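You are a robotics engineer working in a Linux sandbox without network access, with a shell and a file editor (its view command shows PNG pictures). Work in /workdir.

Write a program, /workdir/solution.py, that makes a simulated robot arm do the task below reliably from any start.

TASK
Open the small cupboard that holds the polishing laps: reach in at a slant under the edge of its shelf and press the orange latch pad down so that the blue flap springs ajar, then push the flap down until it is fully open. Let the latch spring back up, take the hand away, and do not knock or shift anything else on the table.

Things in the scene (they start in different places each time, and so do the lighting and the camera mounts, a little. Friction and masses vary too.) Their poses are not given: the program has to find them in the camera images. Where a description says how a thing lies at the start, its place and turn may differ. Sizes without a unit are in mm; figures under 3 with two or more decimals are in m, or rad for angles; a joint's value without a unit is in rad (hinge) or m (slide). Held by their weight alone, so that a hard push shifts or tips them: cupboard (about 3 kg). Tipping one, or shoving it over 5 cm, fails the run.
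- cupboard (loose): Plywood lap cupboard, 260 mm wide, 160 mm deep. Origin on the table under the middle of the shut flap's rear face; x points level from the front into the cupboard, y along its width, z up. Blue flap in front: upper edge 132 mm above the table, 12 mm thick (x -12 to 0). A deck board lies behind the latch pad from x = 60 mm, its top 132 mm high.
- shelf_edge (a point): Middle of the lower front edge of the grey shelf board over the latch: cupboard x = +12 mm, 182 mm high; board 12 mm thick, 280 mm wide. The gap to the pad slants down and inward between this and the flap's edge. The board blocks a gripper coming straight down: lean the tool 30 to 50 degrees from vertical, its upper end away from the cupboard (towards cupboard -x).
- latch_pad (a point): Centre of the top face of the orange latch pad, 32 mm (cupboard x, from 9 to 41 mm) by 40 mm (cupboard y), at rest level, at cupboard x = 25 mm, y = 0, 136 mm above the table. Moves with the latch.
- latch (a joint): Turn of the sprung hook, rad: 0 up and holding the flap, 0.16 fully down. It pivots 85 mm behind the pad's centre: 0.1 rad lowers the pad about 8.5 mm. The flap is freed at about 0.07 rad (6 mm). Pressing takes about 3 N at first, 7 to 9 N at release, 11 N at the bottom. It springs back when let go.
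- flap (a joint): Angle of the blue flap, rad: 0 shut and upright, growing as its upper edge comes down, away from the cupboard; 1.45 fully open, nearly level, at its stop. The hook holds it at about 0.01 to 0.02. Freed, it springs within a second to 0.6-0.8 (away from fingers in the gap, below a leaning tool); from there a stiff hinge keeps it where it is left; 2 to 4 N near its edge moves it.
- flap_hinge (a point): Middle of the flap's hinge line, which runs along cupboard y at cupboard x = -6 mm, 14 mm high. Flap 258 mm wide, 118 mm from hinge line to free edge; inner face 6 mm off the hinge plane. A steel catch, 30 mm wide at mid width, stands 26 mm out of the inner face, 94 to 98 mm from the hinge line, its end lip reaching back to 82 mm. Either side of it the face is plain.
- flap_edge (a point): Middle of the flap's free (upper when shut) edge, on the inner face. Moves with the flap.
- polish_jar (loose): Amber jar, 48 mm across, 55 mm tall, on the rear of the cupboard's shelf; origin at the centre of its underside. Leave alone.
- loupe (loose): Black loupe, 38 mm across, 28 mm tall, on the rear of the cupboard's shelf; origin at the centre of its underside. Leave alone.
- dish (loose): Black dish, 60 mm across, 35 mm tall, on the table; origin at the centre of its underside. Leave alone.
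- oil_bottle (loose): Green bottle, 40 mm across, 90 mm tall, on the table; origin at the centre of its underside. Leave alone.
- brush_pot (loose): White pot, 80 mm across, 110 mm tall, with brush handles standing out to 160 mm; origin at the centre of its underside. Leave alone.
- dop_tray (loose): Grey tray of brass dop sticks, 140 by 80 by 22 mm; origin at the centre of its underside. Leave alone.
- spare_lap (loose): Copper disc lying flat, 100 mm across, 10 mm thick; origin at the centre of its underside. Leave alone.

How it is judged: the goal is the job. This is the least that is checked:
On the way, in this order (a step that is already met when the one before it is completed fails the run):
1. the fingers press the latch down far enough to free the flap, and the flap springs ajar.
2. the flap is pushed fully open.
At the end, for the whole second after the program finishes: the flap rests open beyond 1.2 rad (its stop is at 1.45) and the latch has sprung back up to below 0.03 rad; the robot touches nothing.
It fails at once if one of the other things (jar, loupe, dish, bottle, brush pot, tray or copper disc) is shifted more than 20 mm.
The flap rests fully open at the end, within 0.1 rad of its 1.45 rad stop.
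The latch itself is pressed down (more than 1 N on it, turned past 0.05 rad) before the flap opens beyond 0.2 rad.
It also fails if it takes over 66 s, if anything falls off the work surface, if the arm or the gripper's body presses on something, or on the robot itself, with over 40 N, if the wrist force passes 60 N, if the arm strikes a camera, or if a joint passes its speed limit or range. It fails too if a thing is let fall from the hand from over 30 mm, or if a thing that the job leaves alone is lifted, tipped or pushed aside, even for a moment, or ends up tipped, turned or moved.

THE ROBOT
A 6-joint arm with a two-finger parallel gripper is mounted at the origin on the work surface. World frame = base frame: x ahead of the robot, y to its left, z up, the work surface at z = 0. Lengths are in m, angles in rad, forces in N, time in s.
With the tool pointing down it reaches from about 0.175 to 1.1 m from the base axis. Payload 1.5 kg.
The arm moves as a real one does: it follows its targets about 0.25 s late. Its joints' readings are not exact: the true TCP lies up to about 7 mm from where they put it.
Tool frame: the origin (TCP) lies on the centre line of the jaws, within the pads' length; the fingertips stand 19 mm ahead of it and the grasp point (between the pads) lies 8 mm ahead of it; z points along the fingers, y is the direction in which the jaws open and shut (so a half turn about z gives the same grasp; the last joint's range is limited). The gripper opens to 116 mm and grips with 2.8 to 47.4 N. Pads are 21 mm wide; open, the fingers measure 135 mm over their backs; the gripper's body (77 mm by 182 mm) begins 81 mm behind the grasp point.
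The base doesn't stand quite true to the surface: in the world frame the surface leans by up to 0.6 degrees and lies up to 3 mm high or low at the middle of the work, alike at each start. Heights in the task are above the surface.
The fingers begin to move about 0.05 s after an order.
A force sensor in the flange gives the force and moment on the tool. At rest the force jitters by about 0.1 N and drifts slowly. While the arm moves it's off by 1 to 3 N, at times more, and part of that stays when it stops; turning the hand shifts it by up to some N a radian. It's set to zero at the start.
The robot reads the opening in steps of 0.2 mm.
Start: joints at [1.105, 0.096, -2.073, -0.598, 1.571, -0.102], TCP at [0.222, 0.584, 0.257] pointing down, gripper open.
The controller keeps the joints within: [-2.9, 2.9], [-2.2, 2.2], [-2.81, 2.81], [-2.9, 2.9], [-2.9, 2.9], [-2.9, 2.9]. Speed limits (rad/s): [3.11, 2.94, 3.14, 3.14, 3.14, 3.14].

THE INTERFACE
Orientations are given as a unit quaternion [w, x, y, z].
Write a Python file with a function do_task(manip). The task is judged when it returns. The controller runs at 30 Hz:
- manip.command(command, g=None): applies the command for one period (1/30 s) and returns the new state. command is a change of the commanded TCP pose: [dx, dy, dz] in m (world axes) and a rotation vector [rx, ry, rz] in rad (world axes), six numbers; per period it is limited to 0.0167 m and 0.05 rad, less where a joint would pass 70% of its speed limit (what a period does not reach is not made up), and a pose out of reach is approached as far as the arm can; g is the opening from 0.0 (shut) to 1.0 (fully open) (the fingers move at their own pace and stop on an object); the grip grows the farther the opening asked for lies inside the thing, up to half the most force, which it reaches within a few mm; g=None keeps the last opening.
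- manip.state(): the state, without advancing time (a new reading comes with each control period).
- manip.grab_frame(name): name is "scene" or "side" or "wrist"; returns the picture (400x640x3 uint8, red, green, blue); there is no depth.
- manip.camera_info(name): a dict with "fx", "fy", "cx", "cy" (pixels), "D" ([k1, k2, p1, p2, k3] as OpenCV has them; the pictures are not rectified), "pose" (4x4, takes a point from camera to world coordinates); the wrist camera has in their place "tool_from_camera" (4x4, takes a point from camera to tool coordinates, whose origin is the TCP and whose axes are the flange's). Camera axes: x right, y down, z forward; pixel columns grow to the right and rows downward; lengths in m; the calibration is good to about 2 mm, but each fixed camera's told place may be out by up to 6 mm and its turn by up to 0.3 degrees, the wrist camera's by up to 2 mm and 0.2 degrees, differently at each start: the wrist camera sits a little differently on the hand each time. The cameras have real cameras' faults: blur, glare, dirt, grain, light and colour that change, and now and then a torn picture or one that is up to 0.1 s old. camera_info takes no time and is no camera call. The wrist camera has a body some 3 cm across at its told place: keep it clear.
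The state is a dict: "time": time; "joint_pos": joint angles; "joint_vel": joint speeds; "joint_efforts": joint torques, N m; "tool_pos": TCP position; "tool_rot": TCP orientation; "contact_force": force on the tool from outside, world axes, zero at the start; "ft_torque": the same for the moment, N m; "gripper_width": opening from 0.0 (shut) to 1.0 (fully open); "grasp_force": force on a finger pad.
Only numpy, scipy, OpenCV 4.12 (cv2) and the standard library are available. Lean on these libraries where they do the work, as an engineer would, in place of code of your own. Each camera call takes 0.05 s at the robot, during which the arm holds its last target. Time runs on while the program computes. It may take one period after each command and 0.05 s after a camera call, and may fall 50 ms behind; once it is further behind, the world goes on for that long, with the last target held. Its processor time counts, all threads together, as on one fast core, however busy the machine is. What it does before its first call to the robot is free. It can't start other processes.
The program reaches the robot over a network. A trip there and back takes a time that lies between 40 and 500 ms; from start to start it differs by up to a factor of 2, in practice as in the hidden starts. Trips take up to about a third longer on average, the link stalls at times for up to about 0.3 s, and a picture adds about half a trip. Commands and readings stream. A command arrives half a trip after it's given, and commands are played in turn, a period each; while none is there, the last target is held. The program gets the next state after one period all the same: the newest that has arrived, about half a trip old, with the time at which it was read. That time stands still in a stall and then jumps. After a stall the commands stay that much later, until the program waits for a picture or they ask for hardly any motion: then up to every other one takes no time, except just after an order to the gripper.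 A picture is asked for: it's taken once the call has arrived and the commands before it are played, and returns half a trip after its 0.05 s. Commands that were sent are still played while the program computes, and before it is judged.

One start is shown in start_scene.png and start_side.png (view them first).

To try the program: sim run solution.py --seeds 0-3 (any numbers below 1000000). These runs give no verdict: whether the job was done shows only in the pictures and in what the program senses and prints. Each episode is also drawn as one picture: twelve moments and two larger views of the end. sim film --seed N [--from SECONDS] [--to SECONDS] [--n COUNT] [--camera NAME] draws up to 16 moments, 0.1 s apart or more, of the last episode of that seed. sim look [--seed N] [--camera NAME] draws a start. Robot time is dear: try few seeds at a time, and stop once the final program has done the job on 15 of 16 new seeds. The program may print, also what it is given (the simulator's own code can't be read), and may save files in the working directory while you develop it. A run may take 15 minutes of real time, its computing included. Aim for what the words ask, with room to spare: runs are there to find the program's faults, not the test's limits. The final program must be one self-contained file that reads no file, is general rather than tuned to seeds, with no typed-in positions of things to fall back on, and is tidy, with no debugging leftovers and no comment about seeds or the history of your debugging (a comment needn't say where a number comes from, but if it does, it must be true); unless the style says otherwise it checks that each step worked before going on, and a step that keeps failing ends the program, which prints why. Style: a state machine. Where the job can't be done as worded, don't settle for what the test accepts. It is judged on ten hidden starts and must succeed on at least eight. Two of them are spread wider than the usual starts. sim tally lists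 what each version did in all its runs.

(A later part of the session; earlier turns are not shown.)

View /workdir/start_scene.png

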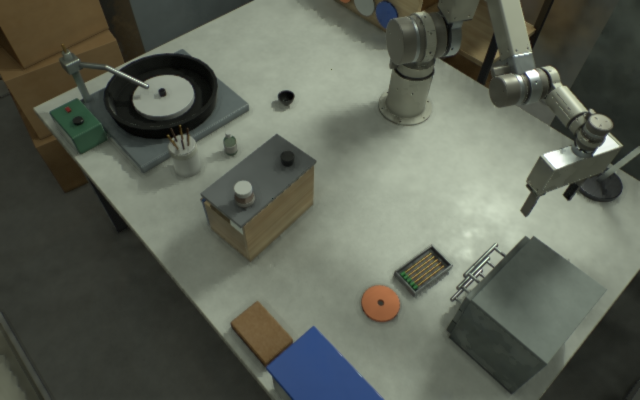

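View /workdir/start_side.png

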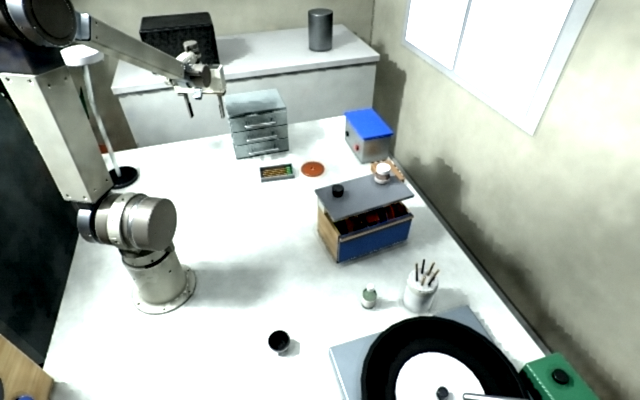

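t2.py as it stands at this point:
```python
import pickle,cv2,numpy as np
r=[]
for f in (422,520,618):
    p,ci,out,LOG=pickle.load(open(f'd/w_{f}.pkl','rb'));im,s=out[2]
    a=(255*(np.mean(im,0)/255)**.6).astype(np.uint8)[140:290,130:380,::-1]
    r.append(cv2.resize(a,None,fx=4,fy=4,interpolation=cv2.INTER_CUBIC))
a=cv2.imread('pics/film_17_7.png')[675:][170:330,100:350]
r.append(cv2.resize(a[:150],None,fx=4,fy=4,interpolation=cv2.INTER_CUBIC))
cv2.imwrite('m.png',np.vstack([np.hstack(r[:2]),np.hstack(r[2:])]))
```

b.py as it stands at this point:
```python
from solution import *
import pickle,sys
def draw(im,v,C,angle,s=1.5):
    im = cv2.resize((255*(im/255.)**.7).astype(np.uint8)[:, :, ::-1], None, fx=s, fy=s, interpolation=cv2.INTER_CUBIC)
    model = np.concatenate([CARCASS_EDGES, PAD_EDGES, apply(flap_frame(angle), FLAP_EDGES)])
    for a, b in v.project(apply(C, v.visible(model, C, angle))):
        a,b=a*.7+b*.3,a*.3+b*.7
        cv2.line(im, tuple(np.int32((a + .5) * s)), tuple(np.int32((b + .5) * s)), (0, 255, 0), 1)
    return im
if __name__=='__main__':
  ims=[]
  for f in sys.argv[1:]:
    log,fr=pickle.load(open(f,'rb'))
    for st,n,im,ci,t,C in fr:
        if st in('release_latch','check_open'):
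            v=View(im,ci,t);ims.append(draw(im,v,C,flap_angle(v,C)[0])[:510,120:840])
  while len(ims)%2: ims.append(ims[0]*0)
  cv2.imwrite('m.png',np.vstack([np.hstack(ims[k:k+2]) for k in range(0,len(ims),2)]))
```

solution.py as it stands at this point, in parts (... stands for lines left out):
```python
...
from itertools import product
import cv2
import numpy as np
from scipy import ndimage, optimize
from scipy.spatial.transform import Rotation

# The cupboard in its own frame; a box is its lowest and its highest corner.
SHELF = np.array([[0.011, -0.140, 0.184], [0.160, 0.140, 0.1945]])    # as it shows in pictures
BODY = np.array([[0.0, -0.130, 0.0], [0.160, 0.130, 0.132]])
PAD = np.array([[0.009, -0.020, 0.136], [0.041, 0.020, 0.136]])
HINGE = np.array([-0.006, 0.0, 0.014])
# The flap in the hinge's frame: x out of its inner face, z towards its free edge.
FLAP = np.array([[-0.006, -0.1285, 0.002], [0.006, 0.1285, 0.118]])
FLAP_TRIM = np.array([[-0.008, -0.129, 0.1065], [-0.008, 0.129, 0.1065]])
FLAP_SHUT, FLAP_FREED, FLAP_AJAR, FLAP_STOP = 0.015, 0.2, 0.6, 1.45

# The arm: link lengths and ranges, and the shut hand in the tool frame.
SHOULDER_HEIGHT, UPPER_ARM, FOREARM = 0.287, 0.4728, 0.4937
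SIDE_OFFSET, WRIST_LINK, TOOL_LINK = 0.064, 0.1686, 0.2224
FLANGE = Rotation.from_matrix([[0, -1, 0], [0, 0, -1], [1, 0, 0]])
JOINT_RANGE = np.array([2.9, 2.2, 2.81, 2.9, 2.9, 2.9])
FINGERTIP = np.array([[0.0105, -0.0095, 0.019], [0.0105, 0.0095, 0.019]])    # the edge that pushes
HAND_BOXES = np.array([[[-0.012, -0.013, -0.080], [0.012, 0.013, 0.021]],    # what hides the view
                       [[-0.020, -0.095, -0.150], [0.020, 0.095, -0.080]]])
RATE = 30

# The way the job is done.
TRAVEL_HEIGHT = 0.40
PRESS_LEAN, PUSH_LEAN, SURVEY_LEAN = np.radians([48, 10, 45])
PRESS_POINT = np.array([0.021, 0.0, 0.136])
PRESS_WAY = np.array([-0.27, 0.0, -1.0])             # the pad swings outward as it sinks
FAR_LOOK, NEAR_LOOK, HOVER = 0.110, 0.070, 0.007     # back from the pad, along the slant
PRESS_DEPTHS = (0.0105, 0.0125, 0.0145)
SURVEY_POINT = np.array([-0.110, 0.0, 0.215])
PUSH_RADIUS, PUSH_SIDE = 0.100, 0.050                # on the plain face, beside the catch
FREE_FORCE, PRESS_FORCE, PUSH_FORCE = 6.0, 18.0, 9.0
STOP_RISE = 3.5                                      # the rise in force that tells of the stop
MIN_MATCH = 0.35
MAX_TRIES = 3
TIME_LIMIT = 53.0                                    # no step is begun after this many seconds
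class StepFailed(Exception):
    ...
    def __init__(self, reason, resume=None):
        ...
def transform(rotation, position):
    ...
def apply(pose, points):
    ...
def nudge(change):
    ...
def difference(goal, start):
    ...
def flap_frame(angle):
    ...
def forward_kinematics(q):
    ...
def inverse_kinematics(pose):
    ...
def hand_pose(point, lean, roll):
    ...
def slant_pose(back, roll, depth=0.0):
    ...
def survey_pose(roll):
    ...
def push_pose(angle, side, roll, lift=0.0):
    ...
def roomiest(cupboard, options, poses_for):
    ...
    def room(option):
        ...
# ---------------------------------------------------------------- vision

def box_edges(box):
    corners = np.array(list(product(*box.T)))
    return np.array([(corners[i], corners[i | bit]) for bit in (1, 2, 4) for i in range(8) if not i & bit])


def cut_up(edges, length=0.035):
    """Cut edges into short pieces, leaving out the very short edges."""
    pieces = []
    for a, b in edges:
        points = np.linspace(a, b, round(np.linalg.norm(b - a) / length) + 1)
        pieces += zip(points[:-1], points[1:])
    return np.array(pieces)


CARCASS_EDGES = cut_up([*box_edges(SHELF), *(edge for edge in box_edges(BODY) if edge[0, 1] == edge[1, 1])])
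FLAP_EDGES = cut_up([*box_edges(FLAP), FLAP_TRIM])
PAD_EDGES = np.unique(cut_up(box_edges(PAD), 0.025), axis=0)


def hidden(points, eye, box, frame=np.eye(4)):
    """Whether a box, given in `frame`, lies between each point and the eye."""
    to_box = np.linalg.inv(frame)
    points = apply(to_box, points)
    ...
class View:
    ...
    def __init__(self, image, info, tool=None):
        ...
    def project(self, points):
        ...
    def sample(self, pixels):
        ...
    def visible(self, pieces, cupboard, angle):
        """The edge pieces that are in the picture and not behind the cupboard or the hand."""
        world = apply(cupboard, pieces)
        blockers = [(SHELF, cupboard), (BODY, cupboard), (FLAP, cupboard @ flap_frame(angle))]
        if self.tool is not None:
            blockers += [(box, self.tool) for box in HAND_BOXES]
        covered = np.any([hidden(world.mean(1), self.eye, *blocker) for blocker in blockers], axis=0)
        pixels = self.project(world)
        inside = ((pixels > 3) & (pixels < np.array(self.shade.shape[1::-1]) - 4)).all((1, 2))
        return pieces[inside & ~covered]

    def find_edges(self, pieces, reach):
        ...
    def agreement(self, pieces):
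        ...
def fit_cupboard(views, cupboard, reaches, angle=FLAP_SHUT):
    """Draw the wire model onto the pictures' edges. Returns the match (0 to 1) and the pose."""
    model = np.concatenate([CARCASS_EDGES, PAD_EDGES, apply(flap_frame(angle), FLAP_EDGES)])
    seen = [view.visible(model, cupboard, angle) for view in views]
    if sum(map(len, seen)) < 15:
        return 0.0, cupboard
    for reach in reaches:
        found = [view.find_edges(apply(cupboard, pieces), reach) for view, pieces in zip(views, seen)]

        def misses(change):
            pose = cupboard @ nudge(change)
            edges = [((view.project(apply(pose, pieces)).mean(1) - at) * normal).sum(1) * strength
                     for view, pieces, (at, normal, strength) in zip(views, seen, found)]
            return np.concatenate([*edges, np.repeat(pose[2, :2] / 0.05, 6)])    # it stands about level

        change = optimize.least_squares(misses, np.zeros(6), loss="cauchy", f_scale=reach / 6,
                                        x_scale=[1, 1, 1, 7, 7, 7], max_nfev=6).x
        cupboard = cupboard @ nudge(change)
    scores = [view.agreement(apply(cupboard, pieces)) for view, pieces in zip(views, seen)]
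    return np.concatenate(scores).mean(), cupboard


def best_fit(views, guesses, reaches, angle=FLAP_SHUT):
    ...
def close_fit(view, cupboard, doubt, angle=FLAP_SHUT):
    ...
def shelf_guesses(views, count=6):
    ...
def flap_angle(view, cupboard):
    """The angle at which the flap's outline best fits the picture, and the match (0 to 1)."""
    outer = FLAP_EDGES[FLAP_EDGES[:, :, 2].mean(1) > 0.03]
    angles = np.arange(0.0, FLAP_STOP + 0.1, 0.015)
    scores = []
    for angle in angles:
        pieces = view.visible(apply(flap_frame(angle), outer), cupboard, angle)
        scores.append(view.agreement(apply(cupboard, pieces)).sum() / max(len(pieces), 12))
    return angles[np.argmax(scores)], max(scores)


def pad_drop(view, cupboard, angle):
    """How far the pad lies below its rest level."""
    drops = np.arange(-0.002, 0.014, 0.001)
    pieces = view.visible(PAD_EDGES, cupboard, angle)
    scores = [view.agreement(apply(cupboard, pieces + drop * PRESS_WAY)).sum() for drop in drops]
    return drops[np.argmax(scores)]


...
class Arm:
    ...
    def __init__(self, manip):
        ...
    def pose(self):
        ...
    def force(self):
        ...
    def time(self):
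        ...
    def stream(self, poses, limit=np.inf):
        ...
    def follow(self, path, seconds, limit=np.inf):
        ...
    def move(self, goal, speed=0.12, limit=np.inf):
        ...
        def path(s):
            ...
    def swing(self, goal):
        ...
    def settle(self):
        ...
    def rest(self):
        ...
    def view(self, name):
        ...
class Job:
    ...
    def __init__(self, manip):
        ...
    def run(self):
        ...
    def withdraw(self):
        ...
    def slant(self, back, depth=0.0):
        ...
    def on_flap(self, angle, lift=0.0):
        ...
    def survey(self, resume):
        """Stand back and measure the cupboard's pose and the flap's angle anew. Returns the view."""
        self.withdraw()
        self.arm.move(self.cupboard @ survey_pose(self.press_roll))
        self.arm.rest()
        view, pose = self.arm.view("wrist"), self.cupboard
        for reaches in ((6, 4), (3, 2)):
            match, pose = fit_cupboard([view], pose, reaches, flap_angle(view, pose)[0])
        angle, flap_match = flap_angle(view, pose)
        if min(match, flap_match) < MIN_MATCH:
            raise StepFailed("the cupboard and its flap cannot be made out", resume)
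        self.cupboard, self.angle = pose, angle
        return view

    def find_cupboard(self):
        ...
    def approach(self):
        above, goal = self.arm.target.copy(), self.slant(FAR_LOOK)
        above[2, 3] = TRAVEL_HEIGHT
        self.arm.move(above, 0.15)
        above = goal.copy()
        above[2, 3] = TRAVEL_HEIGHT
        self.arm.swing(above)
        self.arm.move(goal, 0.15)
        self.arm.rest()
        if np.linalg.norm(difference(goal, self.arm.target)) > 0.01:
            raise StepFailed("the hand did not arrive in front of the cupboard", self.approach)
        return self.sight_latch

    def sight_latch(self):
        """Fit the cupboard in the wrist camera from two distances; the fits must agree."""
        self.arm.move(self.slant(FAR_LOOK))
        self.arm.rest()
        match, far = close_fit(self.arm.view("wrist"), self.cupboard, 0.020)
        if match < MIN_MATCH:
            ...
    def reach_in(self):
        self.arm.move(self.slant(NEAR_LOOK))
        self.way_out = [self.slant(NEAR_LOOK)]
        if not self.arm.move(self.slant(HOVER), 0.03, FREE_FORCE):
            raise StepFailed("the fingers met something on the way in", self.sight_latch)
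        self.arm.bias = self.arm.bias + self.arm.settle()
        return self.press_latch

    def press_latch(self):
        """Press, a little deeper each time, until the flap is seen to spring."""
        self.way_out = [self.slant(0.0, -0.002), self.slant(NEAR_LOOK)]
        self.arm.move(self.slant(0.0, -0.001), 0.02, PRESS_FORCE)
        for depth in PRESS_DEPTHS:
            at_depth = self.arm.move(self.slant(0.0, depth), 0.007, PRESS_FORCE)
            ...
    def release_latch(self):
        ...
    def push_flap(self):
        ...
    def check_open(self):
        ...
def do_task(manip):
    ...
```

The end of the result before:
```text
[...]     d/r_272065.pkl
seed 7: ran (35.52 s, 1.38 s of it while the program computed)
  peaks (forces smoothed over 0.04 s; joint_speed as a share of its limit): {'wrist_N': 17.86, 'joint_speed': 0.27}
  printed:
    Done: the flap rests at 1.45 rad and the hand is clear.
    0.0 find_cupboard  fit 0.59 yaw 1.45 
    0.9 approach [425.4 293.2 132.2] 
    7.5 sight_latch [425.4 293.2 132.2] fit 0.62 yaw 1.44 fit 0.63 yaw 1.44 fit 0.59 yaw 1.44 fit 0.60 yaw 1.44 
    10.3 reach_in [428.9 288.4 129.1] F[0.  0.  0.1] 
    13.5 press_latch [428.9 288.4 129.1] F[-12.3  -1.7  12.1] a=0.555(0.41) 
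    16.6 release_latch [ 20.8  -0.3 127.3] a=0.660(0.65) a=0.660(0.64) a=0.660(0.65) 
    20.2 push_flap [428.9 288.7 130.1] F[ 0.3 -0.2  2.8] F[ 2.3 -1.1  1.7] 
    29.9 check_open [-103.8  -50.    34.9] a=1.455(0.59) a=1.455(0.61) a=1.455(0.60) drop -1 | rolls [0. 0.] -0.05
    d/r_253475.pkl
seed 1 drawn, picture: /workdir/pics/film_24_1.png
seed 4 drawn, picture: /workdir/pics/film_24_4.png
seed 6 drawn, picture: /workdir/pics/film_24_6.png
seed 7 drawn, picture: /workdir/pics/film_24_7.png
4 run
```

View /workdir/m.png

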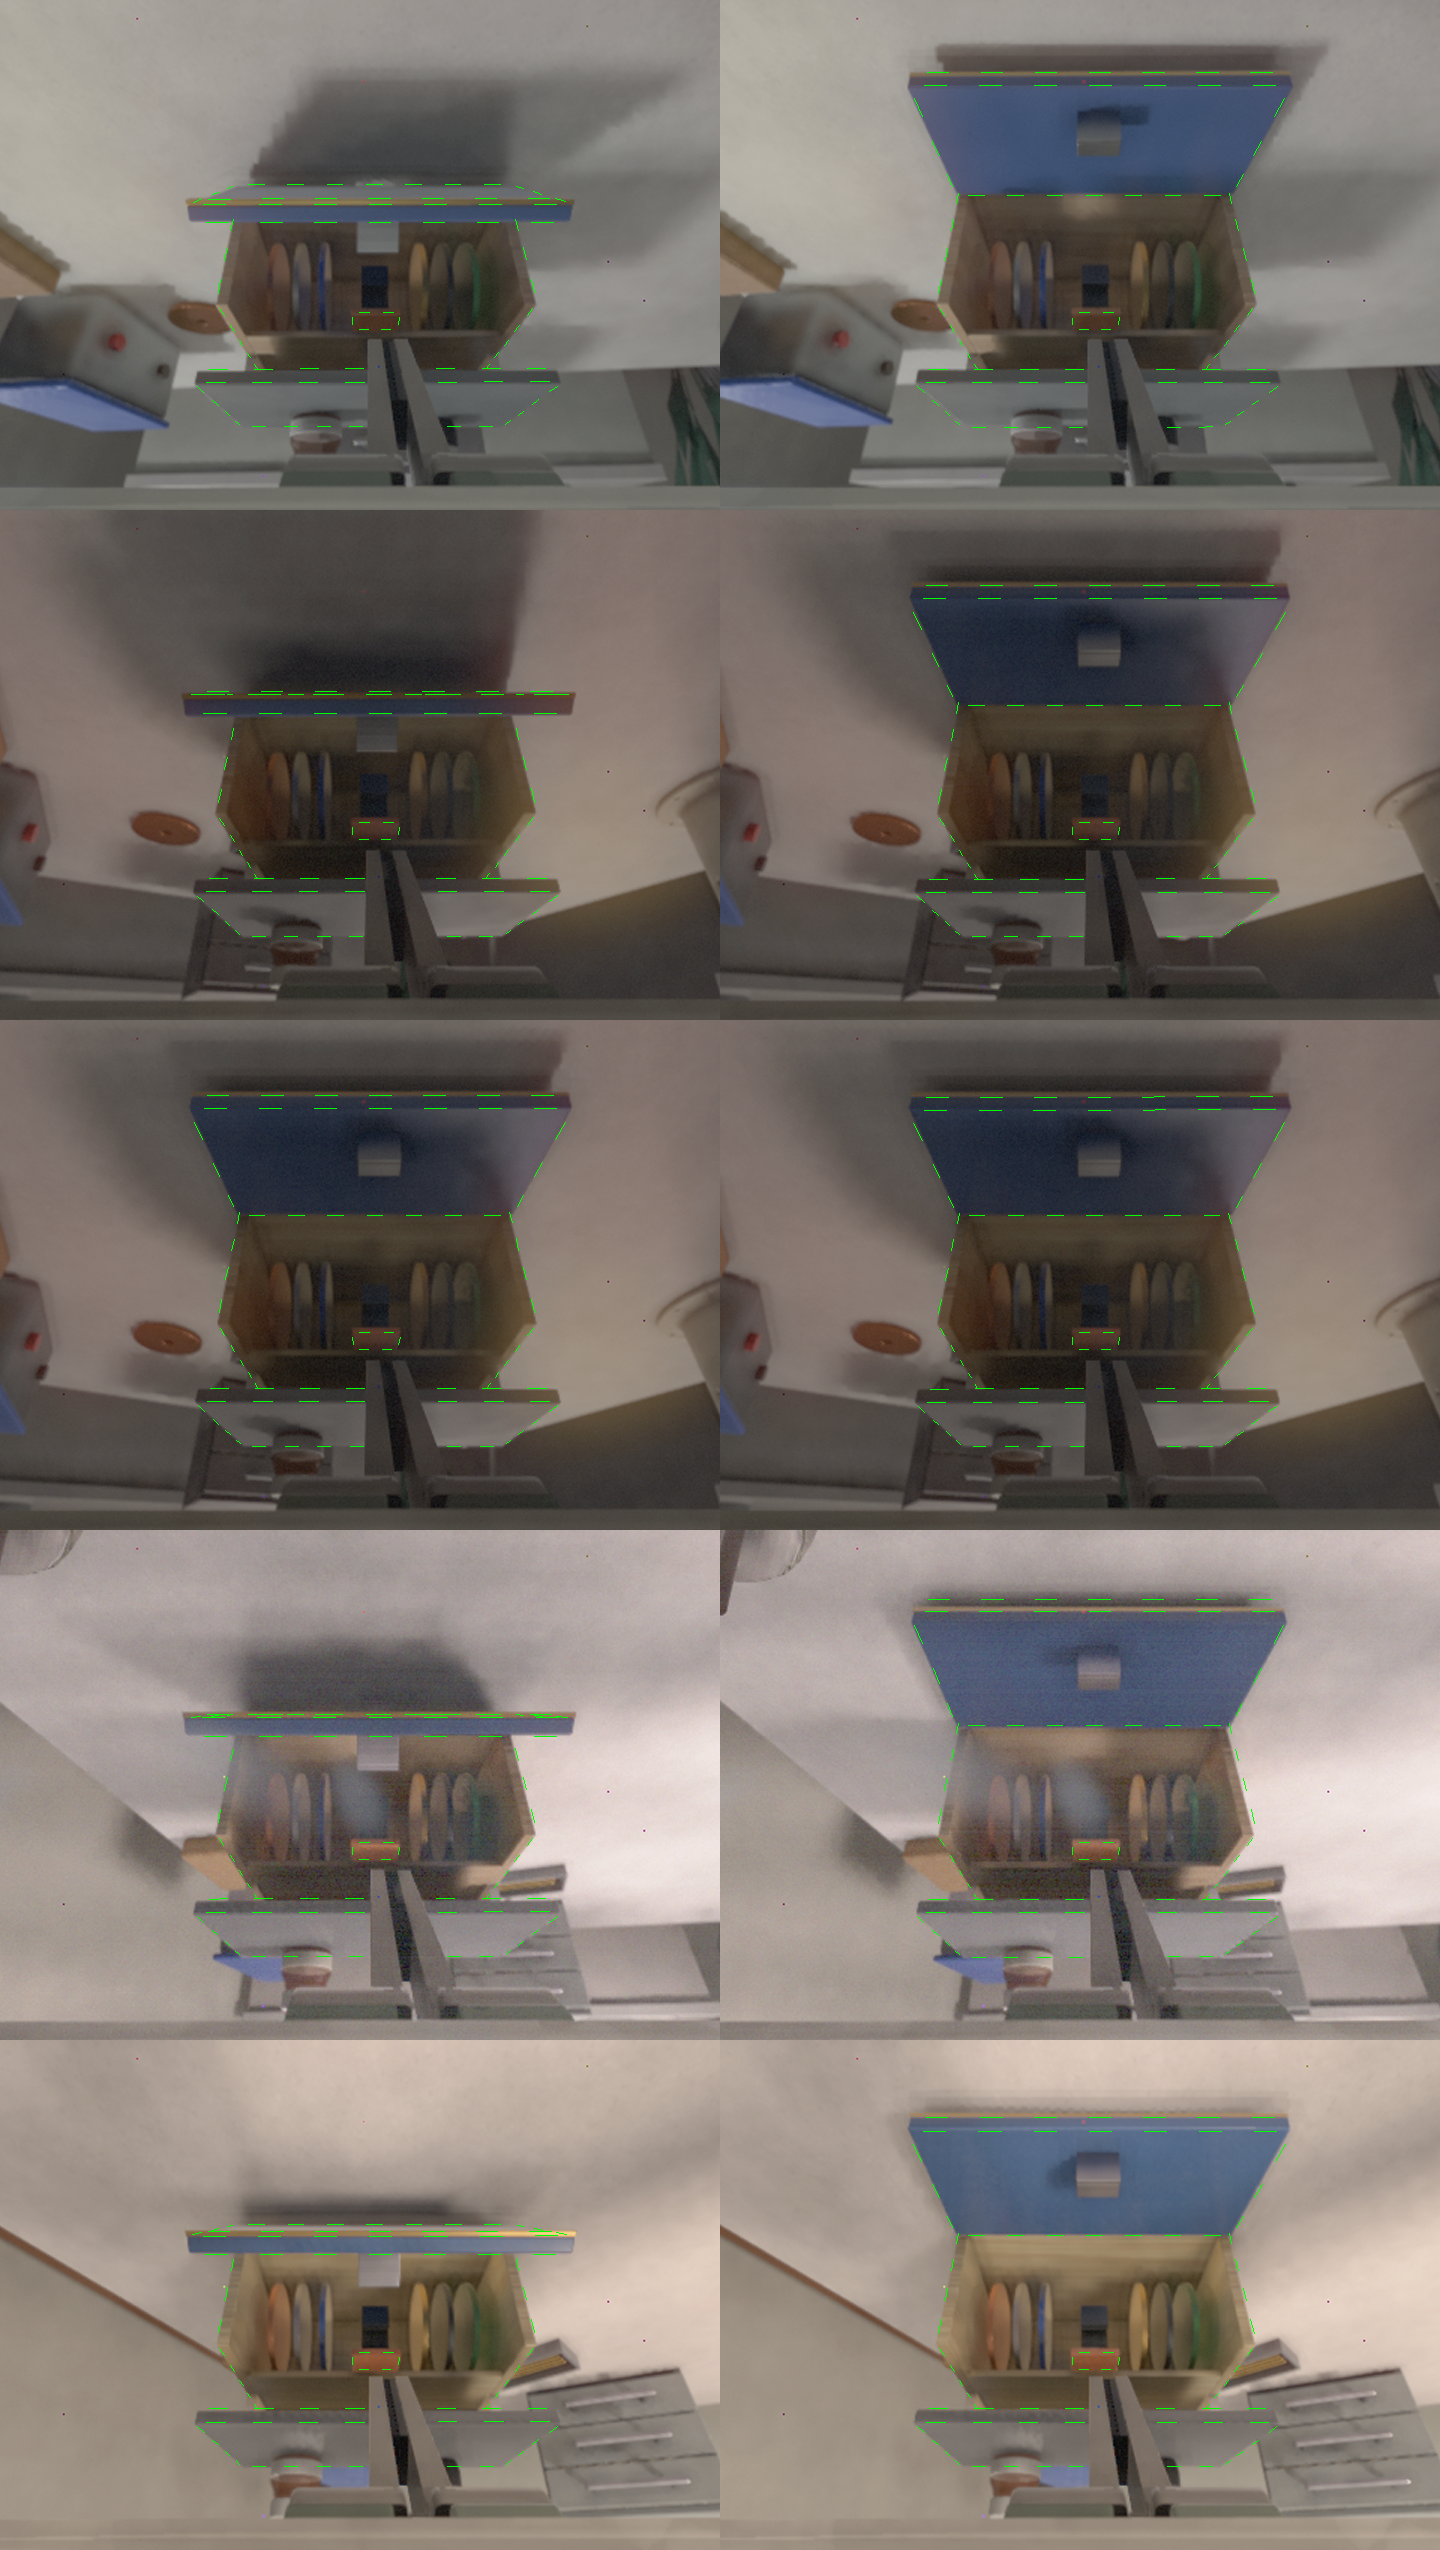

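```bash
cd /workdir; cat > c.py <<'E'
from solution import *
import pickle,sys
def P(s): return transform(Rotation.from_quat(s["tool_rot"], scalar_first=True), s["tool_pos"])
im=np.full((260*((len(sys.argv))//2),1600,3),255,np.uint8)
for k,f in enumerate(sys.argv[1:]):
    log,fr=pickle.load(open(f,'rb'));ox,oy=800*(k%2),260*(k//2)+200
    L=[l for l in log if l[0] not in('approach','sight_latch')];t0=L[0][1]['time']
    t=np.array([l[1]['time']-t0 for l in L]);F=np.array([l[4][:3,:3].T@(l[1]['contact_force']-l[3]) for l in L]);z=np.array([apply(np.linalg.inv(l[4])@P(l[1]),FINGERTIP.mean(0))[2] for l in L])
    for y in (-5,0,5,10,15,20): cv2.line(im,(ox,oy-y*9),(ox+790,oy-y*9),(210,210,210) if y else (0,0,0))
    for v,c in((F[:,0],(0,0,255)),(F[:,1],(0,160,0)),(F[:,2],(255,0,0)),(z*100,(0,0,0))):
        cv2.polylines(im,[np.int32(np.c_[ox+t*30,oy-np.clip(v,-6,22)*9])],False,c)
    cv2.putText(im,f,(ox+5,oy+50),0,.5,(0,0,0))
cv2.imwrite('p.png',im)
E
python3 c.py d/r_*
cat > t2.py <<'E'
import pickle,cv2,numpy as np,glob
r=[]
for f in sorted(glob.glob('d/r_*')):
    log,fr=pickle.load(open(f,'rb'));im=fr[-1][2]
    a=(255*(im/255)**.6).astype(np.uint8)[35:270,190:380,::-1]
    r.append(cv2.resize(a,None,fx=4,fy=4,interpolation=cv2.INTER_CUBIC))
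cv2.imwrite('m.png',np.vstack([np.hstack(r[:2]),np.hstack(r[2:])]))
E
python3 t2.py
```

View /workdir/p.png

View /workdir/m.png

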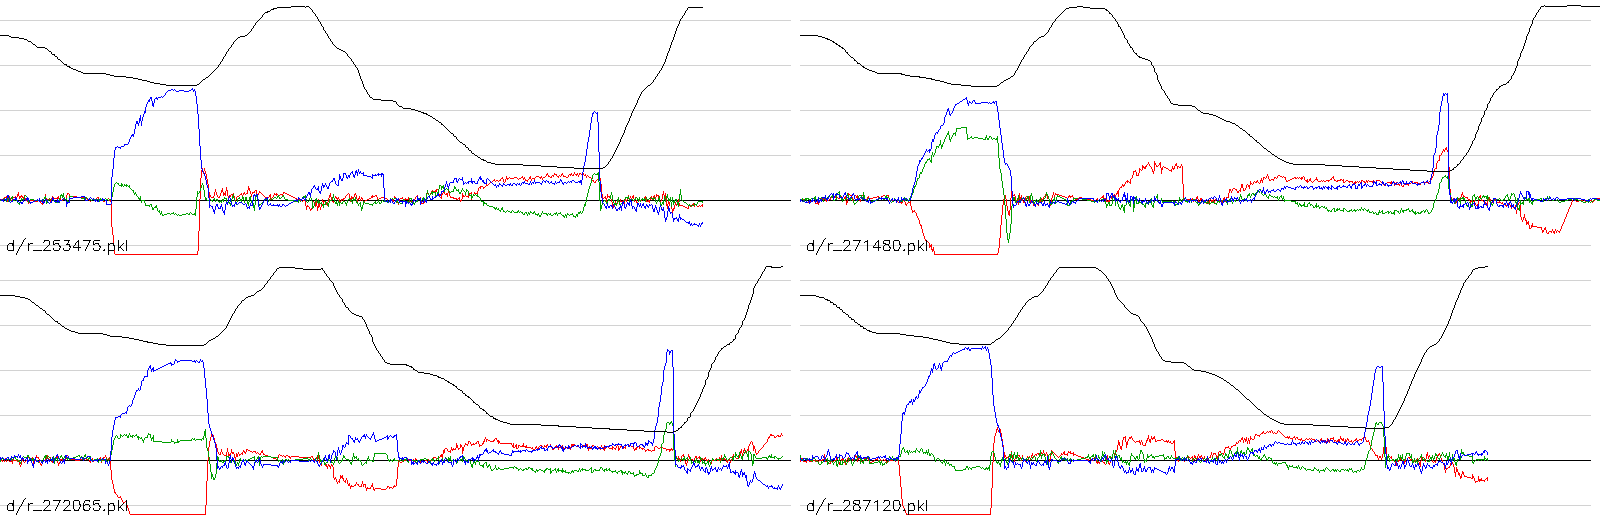

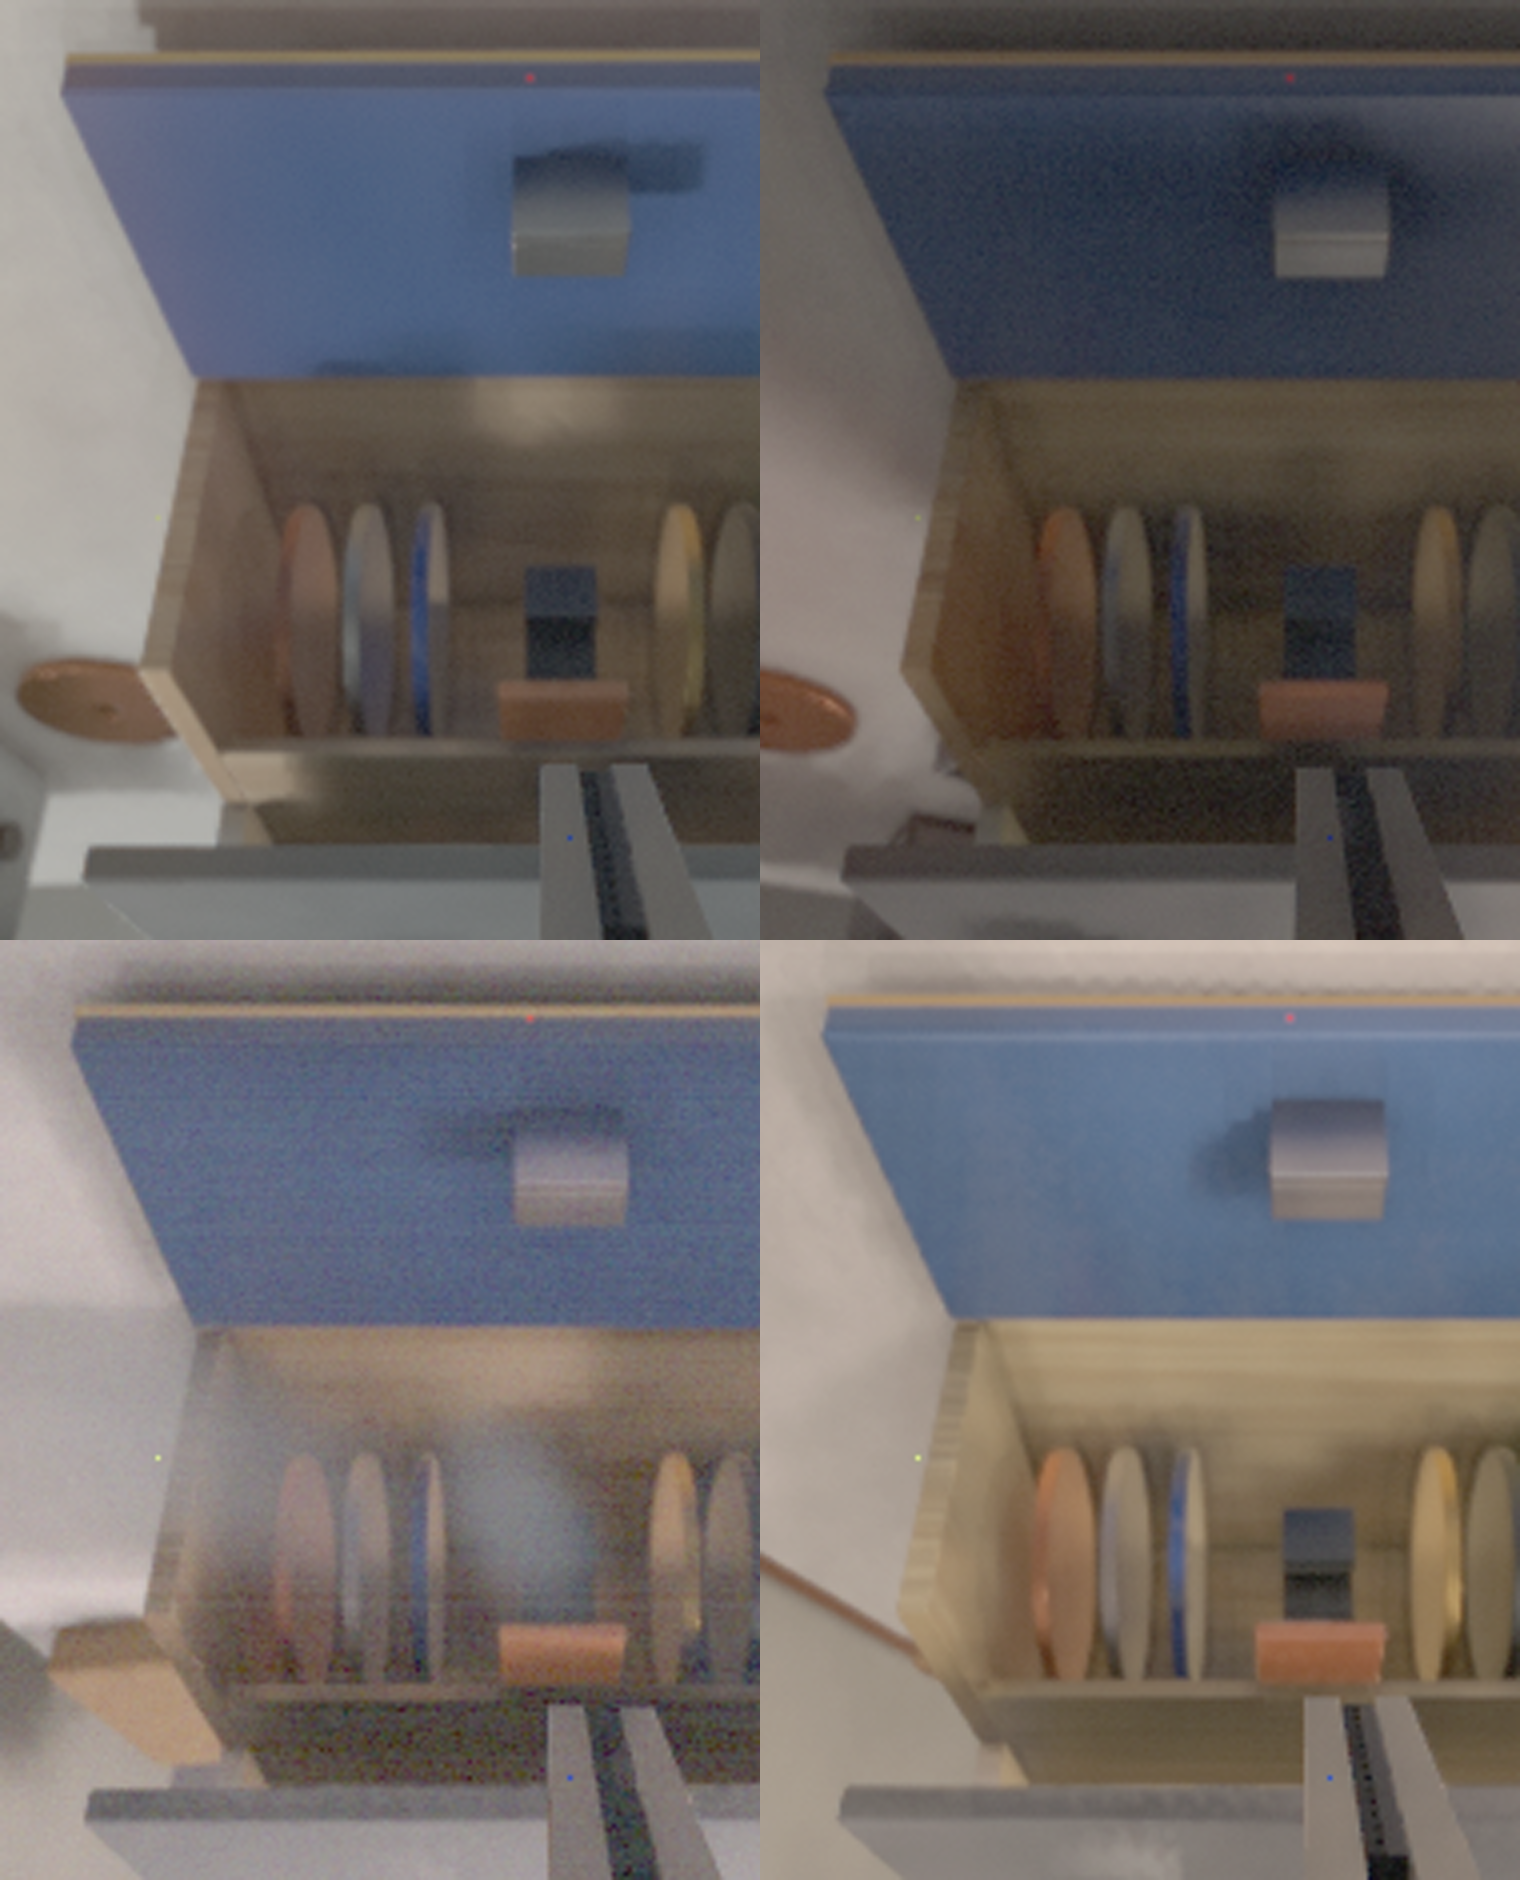

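```bash
cd /workdir; python3 - <<'E'
s=open('solution.py').read()
def rep(a,b):
    global s
    assert s.count(a)==1,a
    s=s.replace(a,b)
rep("PAD = np.array([[0.009, -0.020, 0.136]","PAD = np.array([[0.009, -0.020, 0.131]")
rep("FLAP_TRIM = np.array([[-0.008, -0.129, 0.1065], [-0.008, 0.129, 0.1065]])","TRIM = np.array([[-0.009, -0.129, 0.107], [-0.006, 0.129, 0.118]])\nCATCH_LIP = np.array([[0.028, -0.015, 0.082], [0.032, 0.015, 0.098]])")
rep("FLAP_EDGES = cut_up([*box_edges(FLAP), FLAP_TRIM])\nPAD_EDGES = np.unique(cut_up(box_edges(PAD), 0.025), axis=0)",
"""FLAP_EDGES = np.concatenate([cut_up(box_edges(FLAP)), cut_up(face_edges(TRIM, 0)),
                             cut_up(face_edges(CATCH_LIP, 1), 0.015)])
PAD_EDGES = cut_up(box_edges(PAD), 0.020)""")
rep("def cut_up(",'''def face_edges(box, end):
    """The edges of a box's face at its low (0) or high (1) end in x."""
    edges = box_edges(box)
    return edges[(edges[:, :, 0] == box[end, 0]).all(1)]


def cut_up(''')
rep("blockers = [(SHELF, cupboard), (BODY, cupboard), (FLAP, cupboard @ flap_frame(angle))]","blockers = [(SHELF, cupboard), (PAD, cupboard), (FLAP, cupboard @ flap_frame(angle))]\n        blockers += [(BODY - [[0, 0, 0], [0, 0, 0.015]], cupboard)]")
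rep("view.visible(PAD_EDGES","view.visible(PAD_EDGES")
open('solution.py','w').write(s)
E
cat > e.py <<'E'
from solution import *
import solution as S,pickle,glob,time
from b import draw
np.set_printoptions(precision=1,suppress=True,linewidth=170)
ims=[]
for f in sorted(glob.glob('d/r_*')):
    log,fr=pickle.load(open(f,'rb'));print(f)
    for st,n,im,ci,t,C in fr:
        if n!='wrist' or st=='press_latch': continue
        v=View(im,ci,t);t0=time.process_time()
        a=FLAP_SHUT if st=='sight_latch' else flap_angle(v,C)[0]
        a0=a
        m,p=close_fit(v,C,.02 if st=='sight_latch' else .004,a)
        a,fm=flap_angle(v,p); m,p=fit_cupboard([v],p,(3,2),a); a,fm=flap_angle(v,p)
        print('  ',st,'%.2f a %.3f %.3f (%.2f) drop %.0f t %.2f'%(m,a0,a,fm,pad_drop(v,p,a)*1e3,time.process_time()-t0),apply(p,PRESS_POINT)*1e3,apply(p,HINGE)*1e3)
        if '272065' in f: ims.append(draw(im,v,p,a,3)[:1000,430:1550])
cv2.imwrite('m.png',np.vstack([np.hstack(ims[:2]),np.hstack(ims[2:4])]))
E
python3 e.py
```

View /workdir/m.png

```text
d/r_253475.pkl
   sight_latch 0.60 a 0.015 0.015 (0.69) drop 0 t 0.78 [428.5 289.3 128.8] [423.7 263.1   6.8]
   sight_latch 0.57 a 0.015 0.015 (0.69) drop 0 t 0.78 [429.1 288.6 129.2] [424.  262.4   7.1]
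   release_latch 0.55 a 0.660 0.660 (0.58) drop -1 t 0.63 [429.5 288.5 130.2] [425.1 263.6   7.9]
   check_open 0.56 a 1.440 1.440 (0.57) drop 0 t 0.66 [429.  289.5 129.7] [424.2 262.9   7.7]
d/r_271480.pkl
   sight_latch 0.70 a 0.015 0.015 (0.70) drop 0 t 0.66 [505.8 111.2 130.8] [517.4  87.9   8.6]
   sight_latch 0.68 a 0.015 0.015 (0.64) drop 0 t 0.64 [505.8 110.8 130.6] [517.3  87.4   8.4]
   release_latch 0.66 a 0.750 0.750 (0.63) drop 0 t 0.53 [506.7 111.2 131.1] [518.6  87.5   9. ]
   check_open 0.65 a 1.425 1.425 (0.64) drop 0 t 0.66 [507.2 110.1 131.2] [518.9  86.8   9. ]
   check_open 0.65 a 1.425 1.425 (0.61) drop -1 t 0.69 [507.2 109.9 131.1] [519.1  86.8   8.9]
   check_open 0.67 a 1.440 1.440 (0.63) drop 0 t 0.67 [506.7 110.6 131.3] [518.7  87.1   9.2]
d/r_272065.pkl
   sight_latch 0.57 a 0.015 0.015 (0.61) drop 1 t 0.80 [613.9  60.  129.8] [607.7  34.    7.7]
   sight_latch 0.57 a 0.015 0.015 (0.61) drop 0 t 0.82 [614.   59.6 129.8] [607.7  33.7   7.7]
   release_latch 0.58 a 0.750 0.750 (0.61) drop -1 t 0.64 [613.9  55.8 131.7] [607.2  28.6   9.9]
   check_open 0.59 a 1.485 1.455 (0.56) drop -1 t 0.63 [615.   61.1 130.3] [609.   35.3   8.1]
d/r_287120.pkl
   sight_latch 0.60 a 0.015 0.015 (0.71) drop 0 t 0.67 [634.1 128.2 126.8] [621.  104.9   4.8]
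   sight_latch 0.57 a 0.015 0.015 (0.69) drop 0 t 0.66 [633.7 127.5 126.9] [620.6 104.    4.9]
   release_latch 0.57 a 0.705 0.705 (0.62) drop -1 t 0.48 [633.2 127.5 127.5] [620.7 104.3   5.3]
   check_open 0.54 a 1.425 1.440 (0.56) drop -1 t 0.57 [635.  128.9 127.1] [621.6 105.3   5.1]
```

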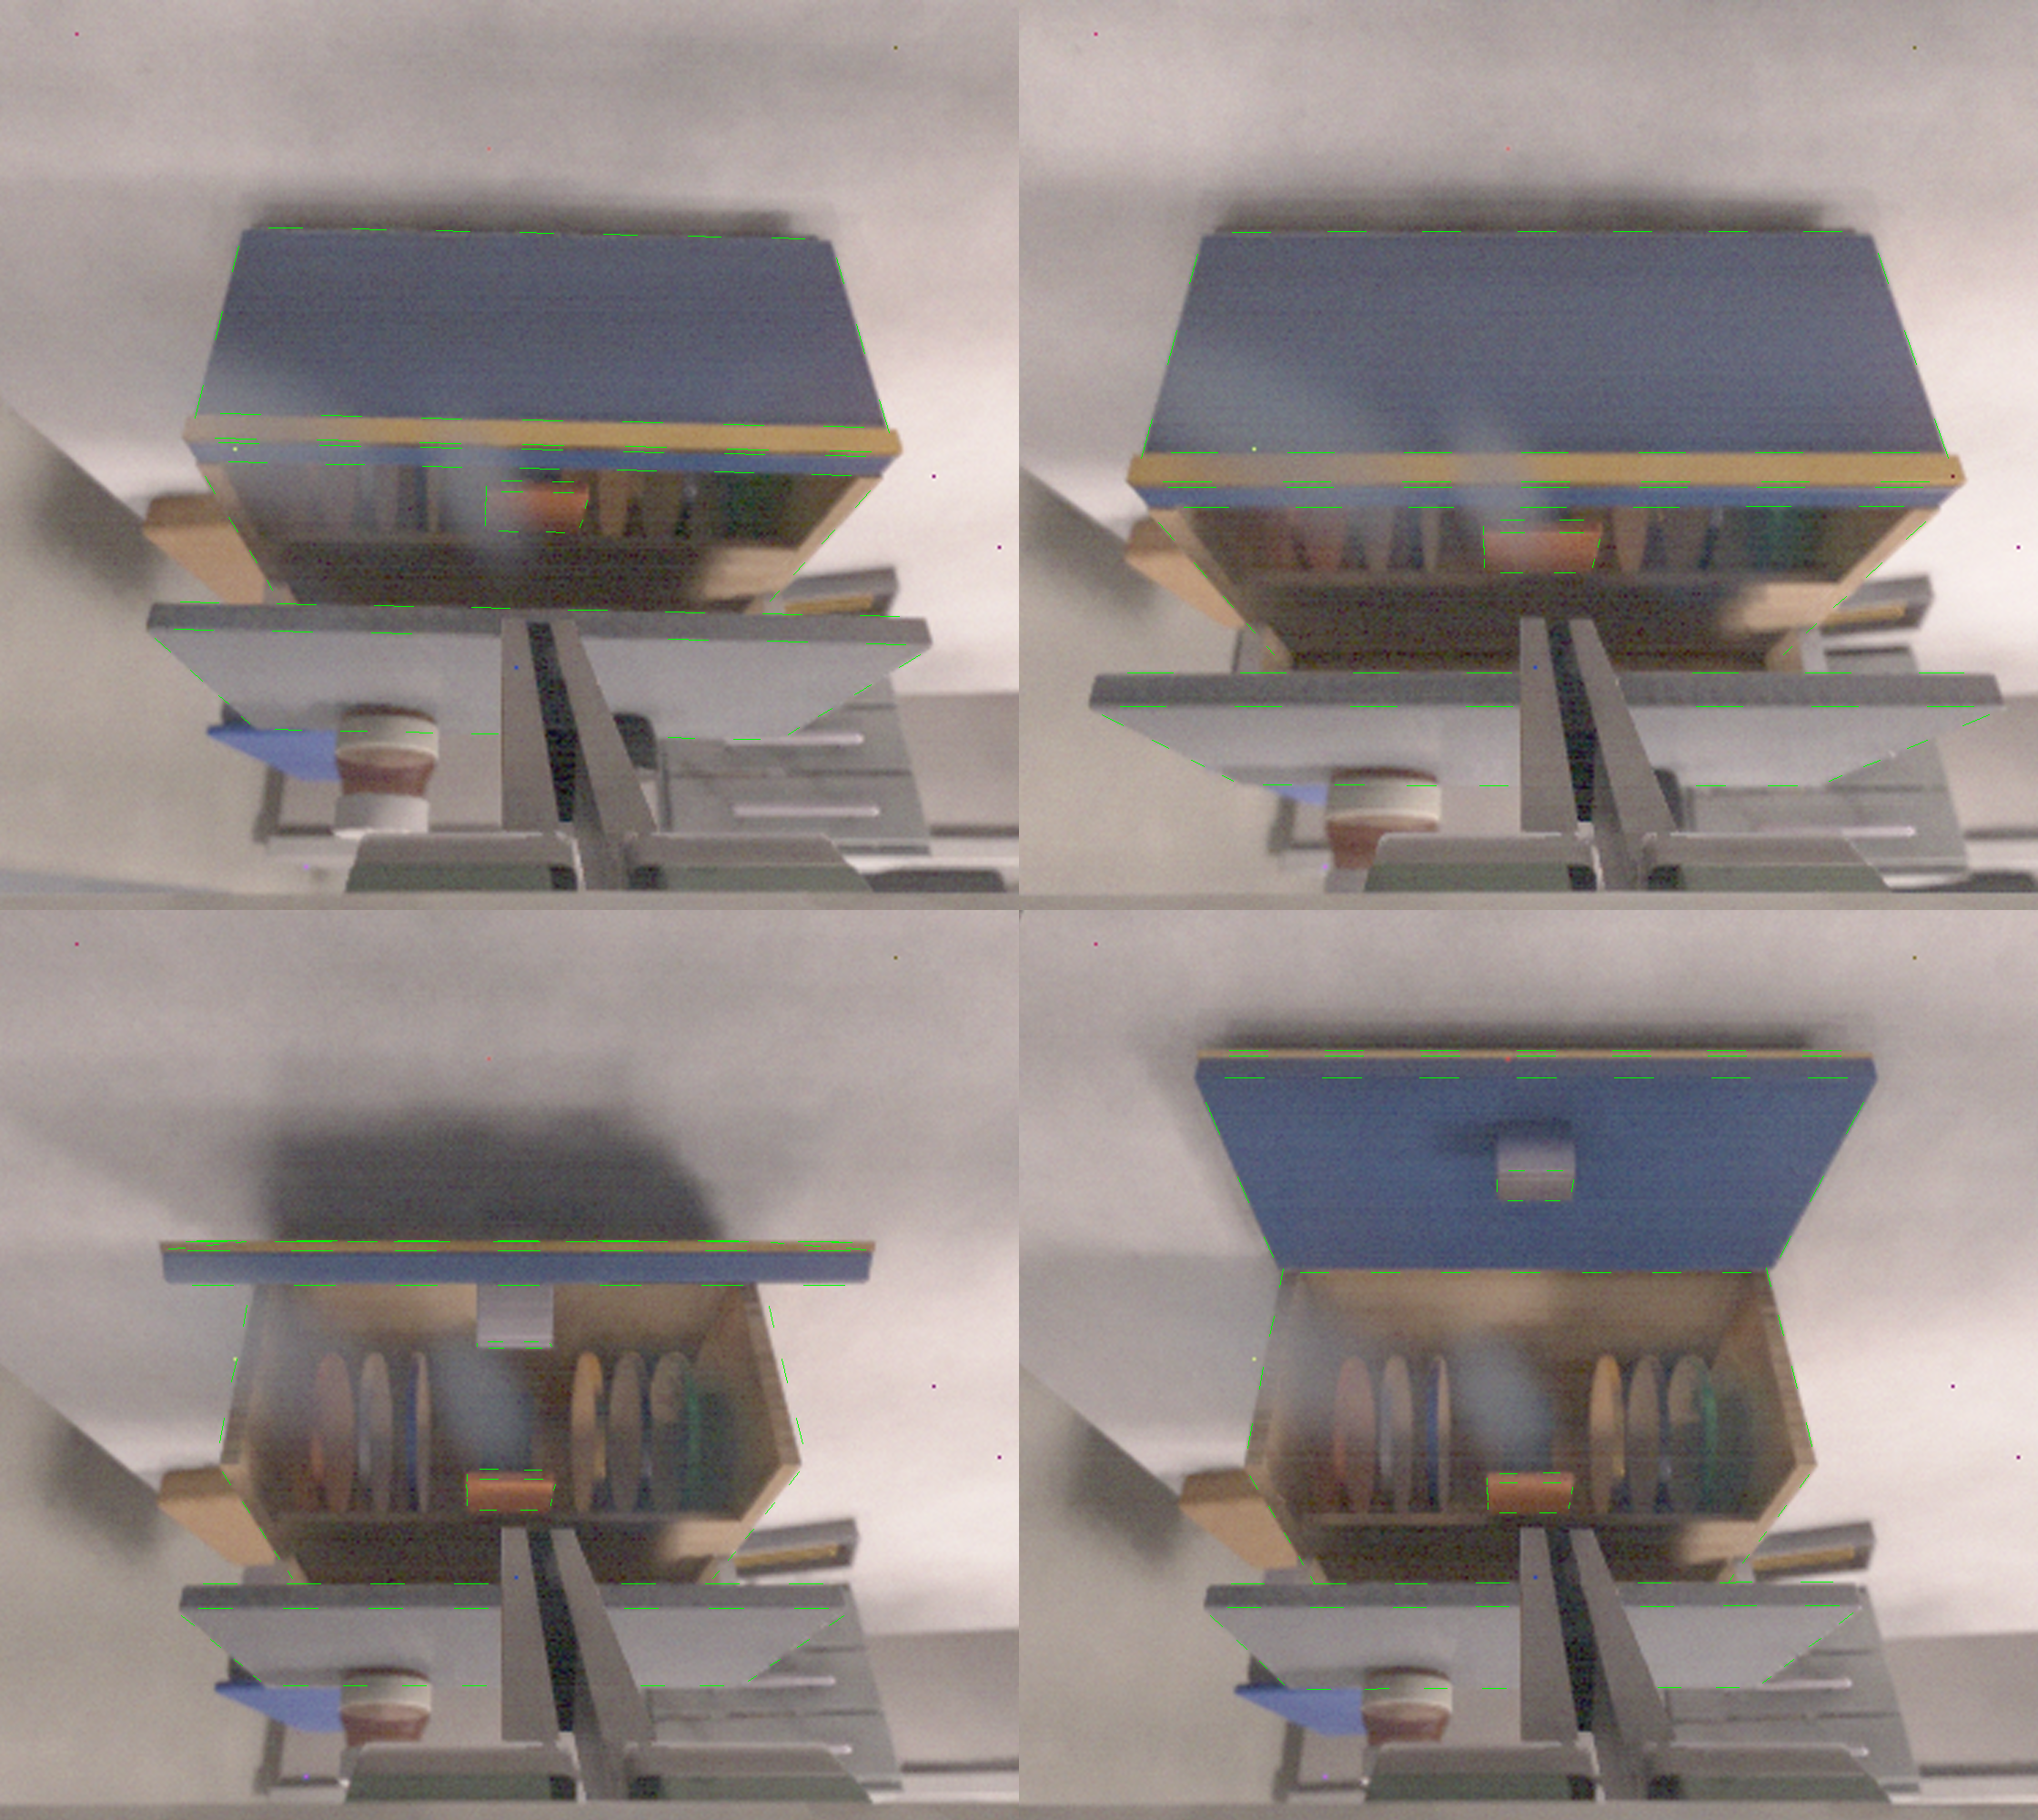

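```bash
cd /workdir; python3 - <<'E'
s=open('solution.py').read()
def rep(a,b):
    global s
    assert s.count(a)==1,a
    s=s.replace(a,b)
rep("-0.020, 0.131]","-0.020, 0.132]")
rep("blockers = [(SHELF, cupboard), (PAD, cupboard), (FLAP, cupboard @ flap_frame(angle))]\n        blockers += [(BODY - [[0, 0, 0], [0, 0, 0.015]], cupboard)]","blockers = [(box, cupboard) for box in (SHELF, BODY, PAD)] + [(FLAP, cupboard @ flap_frame(angle))]")
rep('''    """Draw the wire model onto the pictures' edges. Returns the match (0 to 1) and the pose."""
    model = np.concatenate([CARCASS_EDGES, PAD_EDGES, apply(flap_frame(angle), FLAP_EDGES)])
''','''    """Draw the wire model onto the pictures' edges. Returns the match (0 to 1) and the pose.

    The flap's edges are used only while it is shut, when its angle is known well.
    """
    model = [CARCASS_EDGES, PAD_EDGES]
    if angle < FLAP_FREED:
        model.append(apply(flap_frame(angle), FLAP_EDGES))
    model = np.concatenate(model)
''')
rep('''        view, pose = self.arm.view("wrist"), self.cupboard
        for reaches in ((6, 4), (3, 2)):
            match, pose = fit_cupboard([view], pose, reaches, flap_angle(view, pose)[0])
''','''        view = self.arm.view("wrist")
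        match, pose = close_fit(view, self.cupboard, 0.004, flap_angle(view, self.cupboard)[0])
''')
rep("PRESS_WAY = np.array([-0.27, 0.0, -1.0])             # the pad swings outward as it sinks","PRESS_WAY = np.array([-0.5, 0.0, -1.0])              # down and outward, so as not to shove the cupboard")
rep("pieces + drop * PRESS_WAY","pieces - [0, 0, drop]")
rep("PRESS_DEPTHS = (0.0105, 0.0125, 0.0145)","PRESS_DEPTHS = (0.0115, 0.0135, 0.0155)")
rep("PRESS_POINT = np.array([0.021,","PRESS_POINT = np.array([0.022,")
rep("FLAP_STOP + 0.1, 0.015)","FLAP_STOP + 0.1, 0.0125)")
open('solution.py','w').write(s)
E
sed -i 's/; m,p=fit_cupboard(\[v\],p,(3,2),a); a,fm=flap_angle(v,p)//' e.py; python3 e.py
```

```text
d/r_253475.pkl
   sight_latch 0.60 a 0.015 0.013 (0.69) drop 0 t 0.70 [428.7 290.3 128.8] [423.7 263.1   6.7]
   sight_latch 0.58 a 0.015 0.013 (0.67) drop 0 t 0.71 [429.3 289.6 129.1] [424.1 262.4   7.1]
   release_latch 0.56 a 0.663 0.675 (0.59) drop 0 t 0.48 [429.6 291.  129.8] [424.5 264.2   7.6]
   check_open 0.55 a 1.438 1.450 (0.57) drop 0 t 0.48 [429.4 291.4 129.8] [424.5 264.1   7.7]
d/r_271480.pkl
   sight_latch 0.70 a 0.015 0.013 (0.69) drop 0 t 0.70 [505.3 112.1 130.7] [517.4  88.    8.5]
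   sight_latch 0.68 a 0.015 0.013 (0.65) drop 0 t 0.70 [505.2 111.8 130.6] [517.2  87.6   8.4]
   release_latch 0.71 a 0.750 0.750 (0.62) drop 1 t 0.48 [505.8 112.6 131. ] [518.2  88.4   8.8]
   check_open 0.70 a 1.425 1.450 (0.65) drop 1 t 0.47 [505.7 112.6 130.9] [517.5  88.5   8.6]
   check_open 0.71 a 1.438 1.438 (0.58) drop 0 t 0.46 [505.9 112.7 130.7] [518.   89.    8.4]
   check_open 0.70 a 1.438 1.450 (0.64) drop 1 t 0.47 [505.5 112.8 131. ] [517.8  88.7   8.8]
d/r_272065.pkl
   sight_latch 0.57 a 0.015 0.013 (0.60) drop 1 t 0.71 [614.1  61.  129.8] [607.7  34.1   7.7]
   sight_latch 0.57 a 0.015 0.013 (0.60) drop 0 t 0.71 [614.2  60.5 129.8] [607.8  33.8   7.7]
   release_latch 0.63 a 0.750 0.763 (0.62) drop 0 t 0.48 [615.5  61.3 130.5] [608.9  34.8   8.3]
   check_open 0.61 a 1.488 1.450 (0.55) drop 0 t 0.49 [615.2  61.3 130.4] [609.   34.9   8.2]
d/r_287120.pkl
   sight_latch 0.60 a 0.015 0.013 (0.69) drop 0 t 0.74 [634.5 128.8 126.9] [620.9 104.7   4.8]
   sight_latch 0.58 a 0.015 0.013 (0.69) drop 0 t 0.74 [634.3 128.3 126.9] [620.8 104.1   4.8]
   release_latch 0.56 a 0.700 0.725 (0.57) drop 0 t 0.49 [635.1 129.5 127.6] [621.3 104.7   5.7]
   check_open 0.54 a 1.425 1.438 (0.53) drop 0 t 0.50 [635.3 129.8 127.3] [621.3 105.    5.5]
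```

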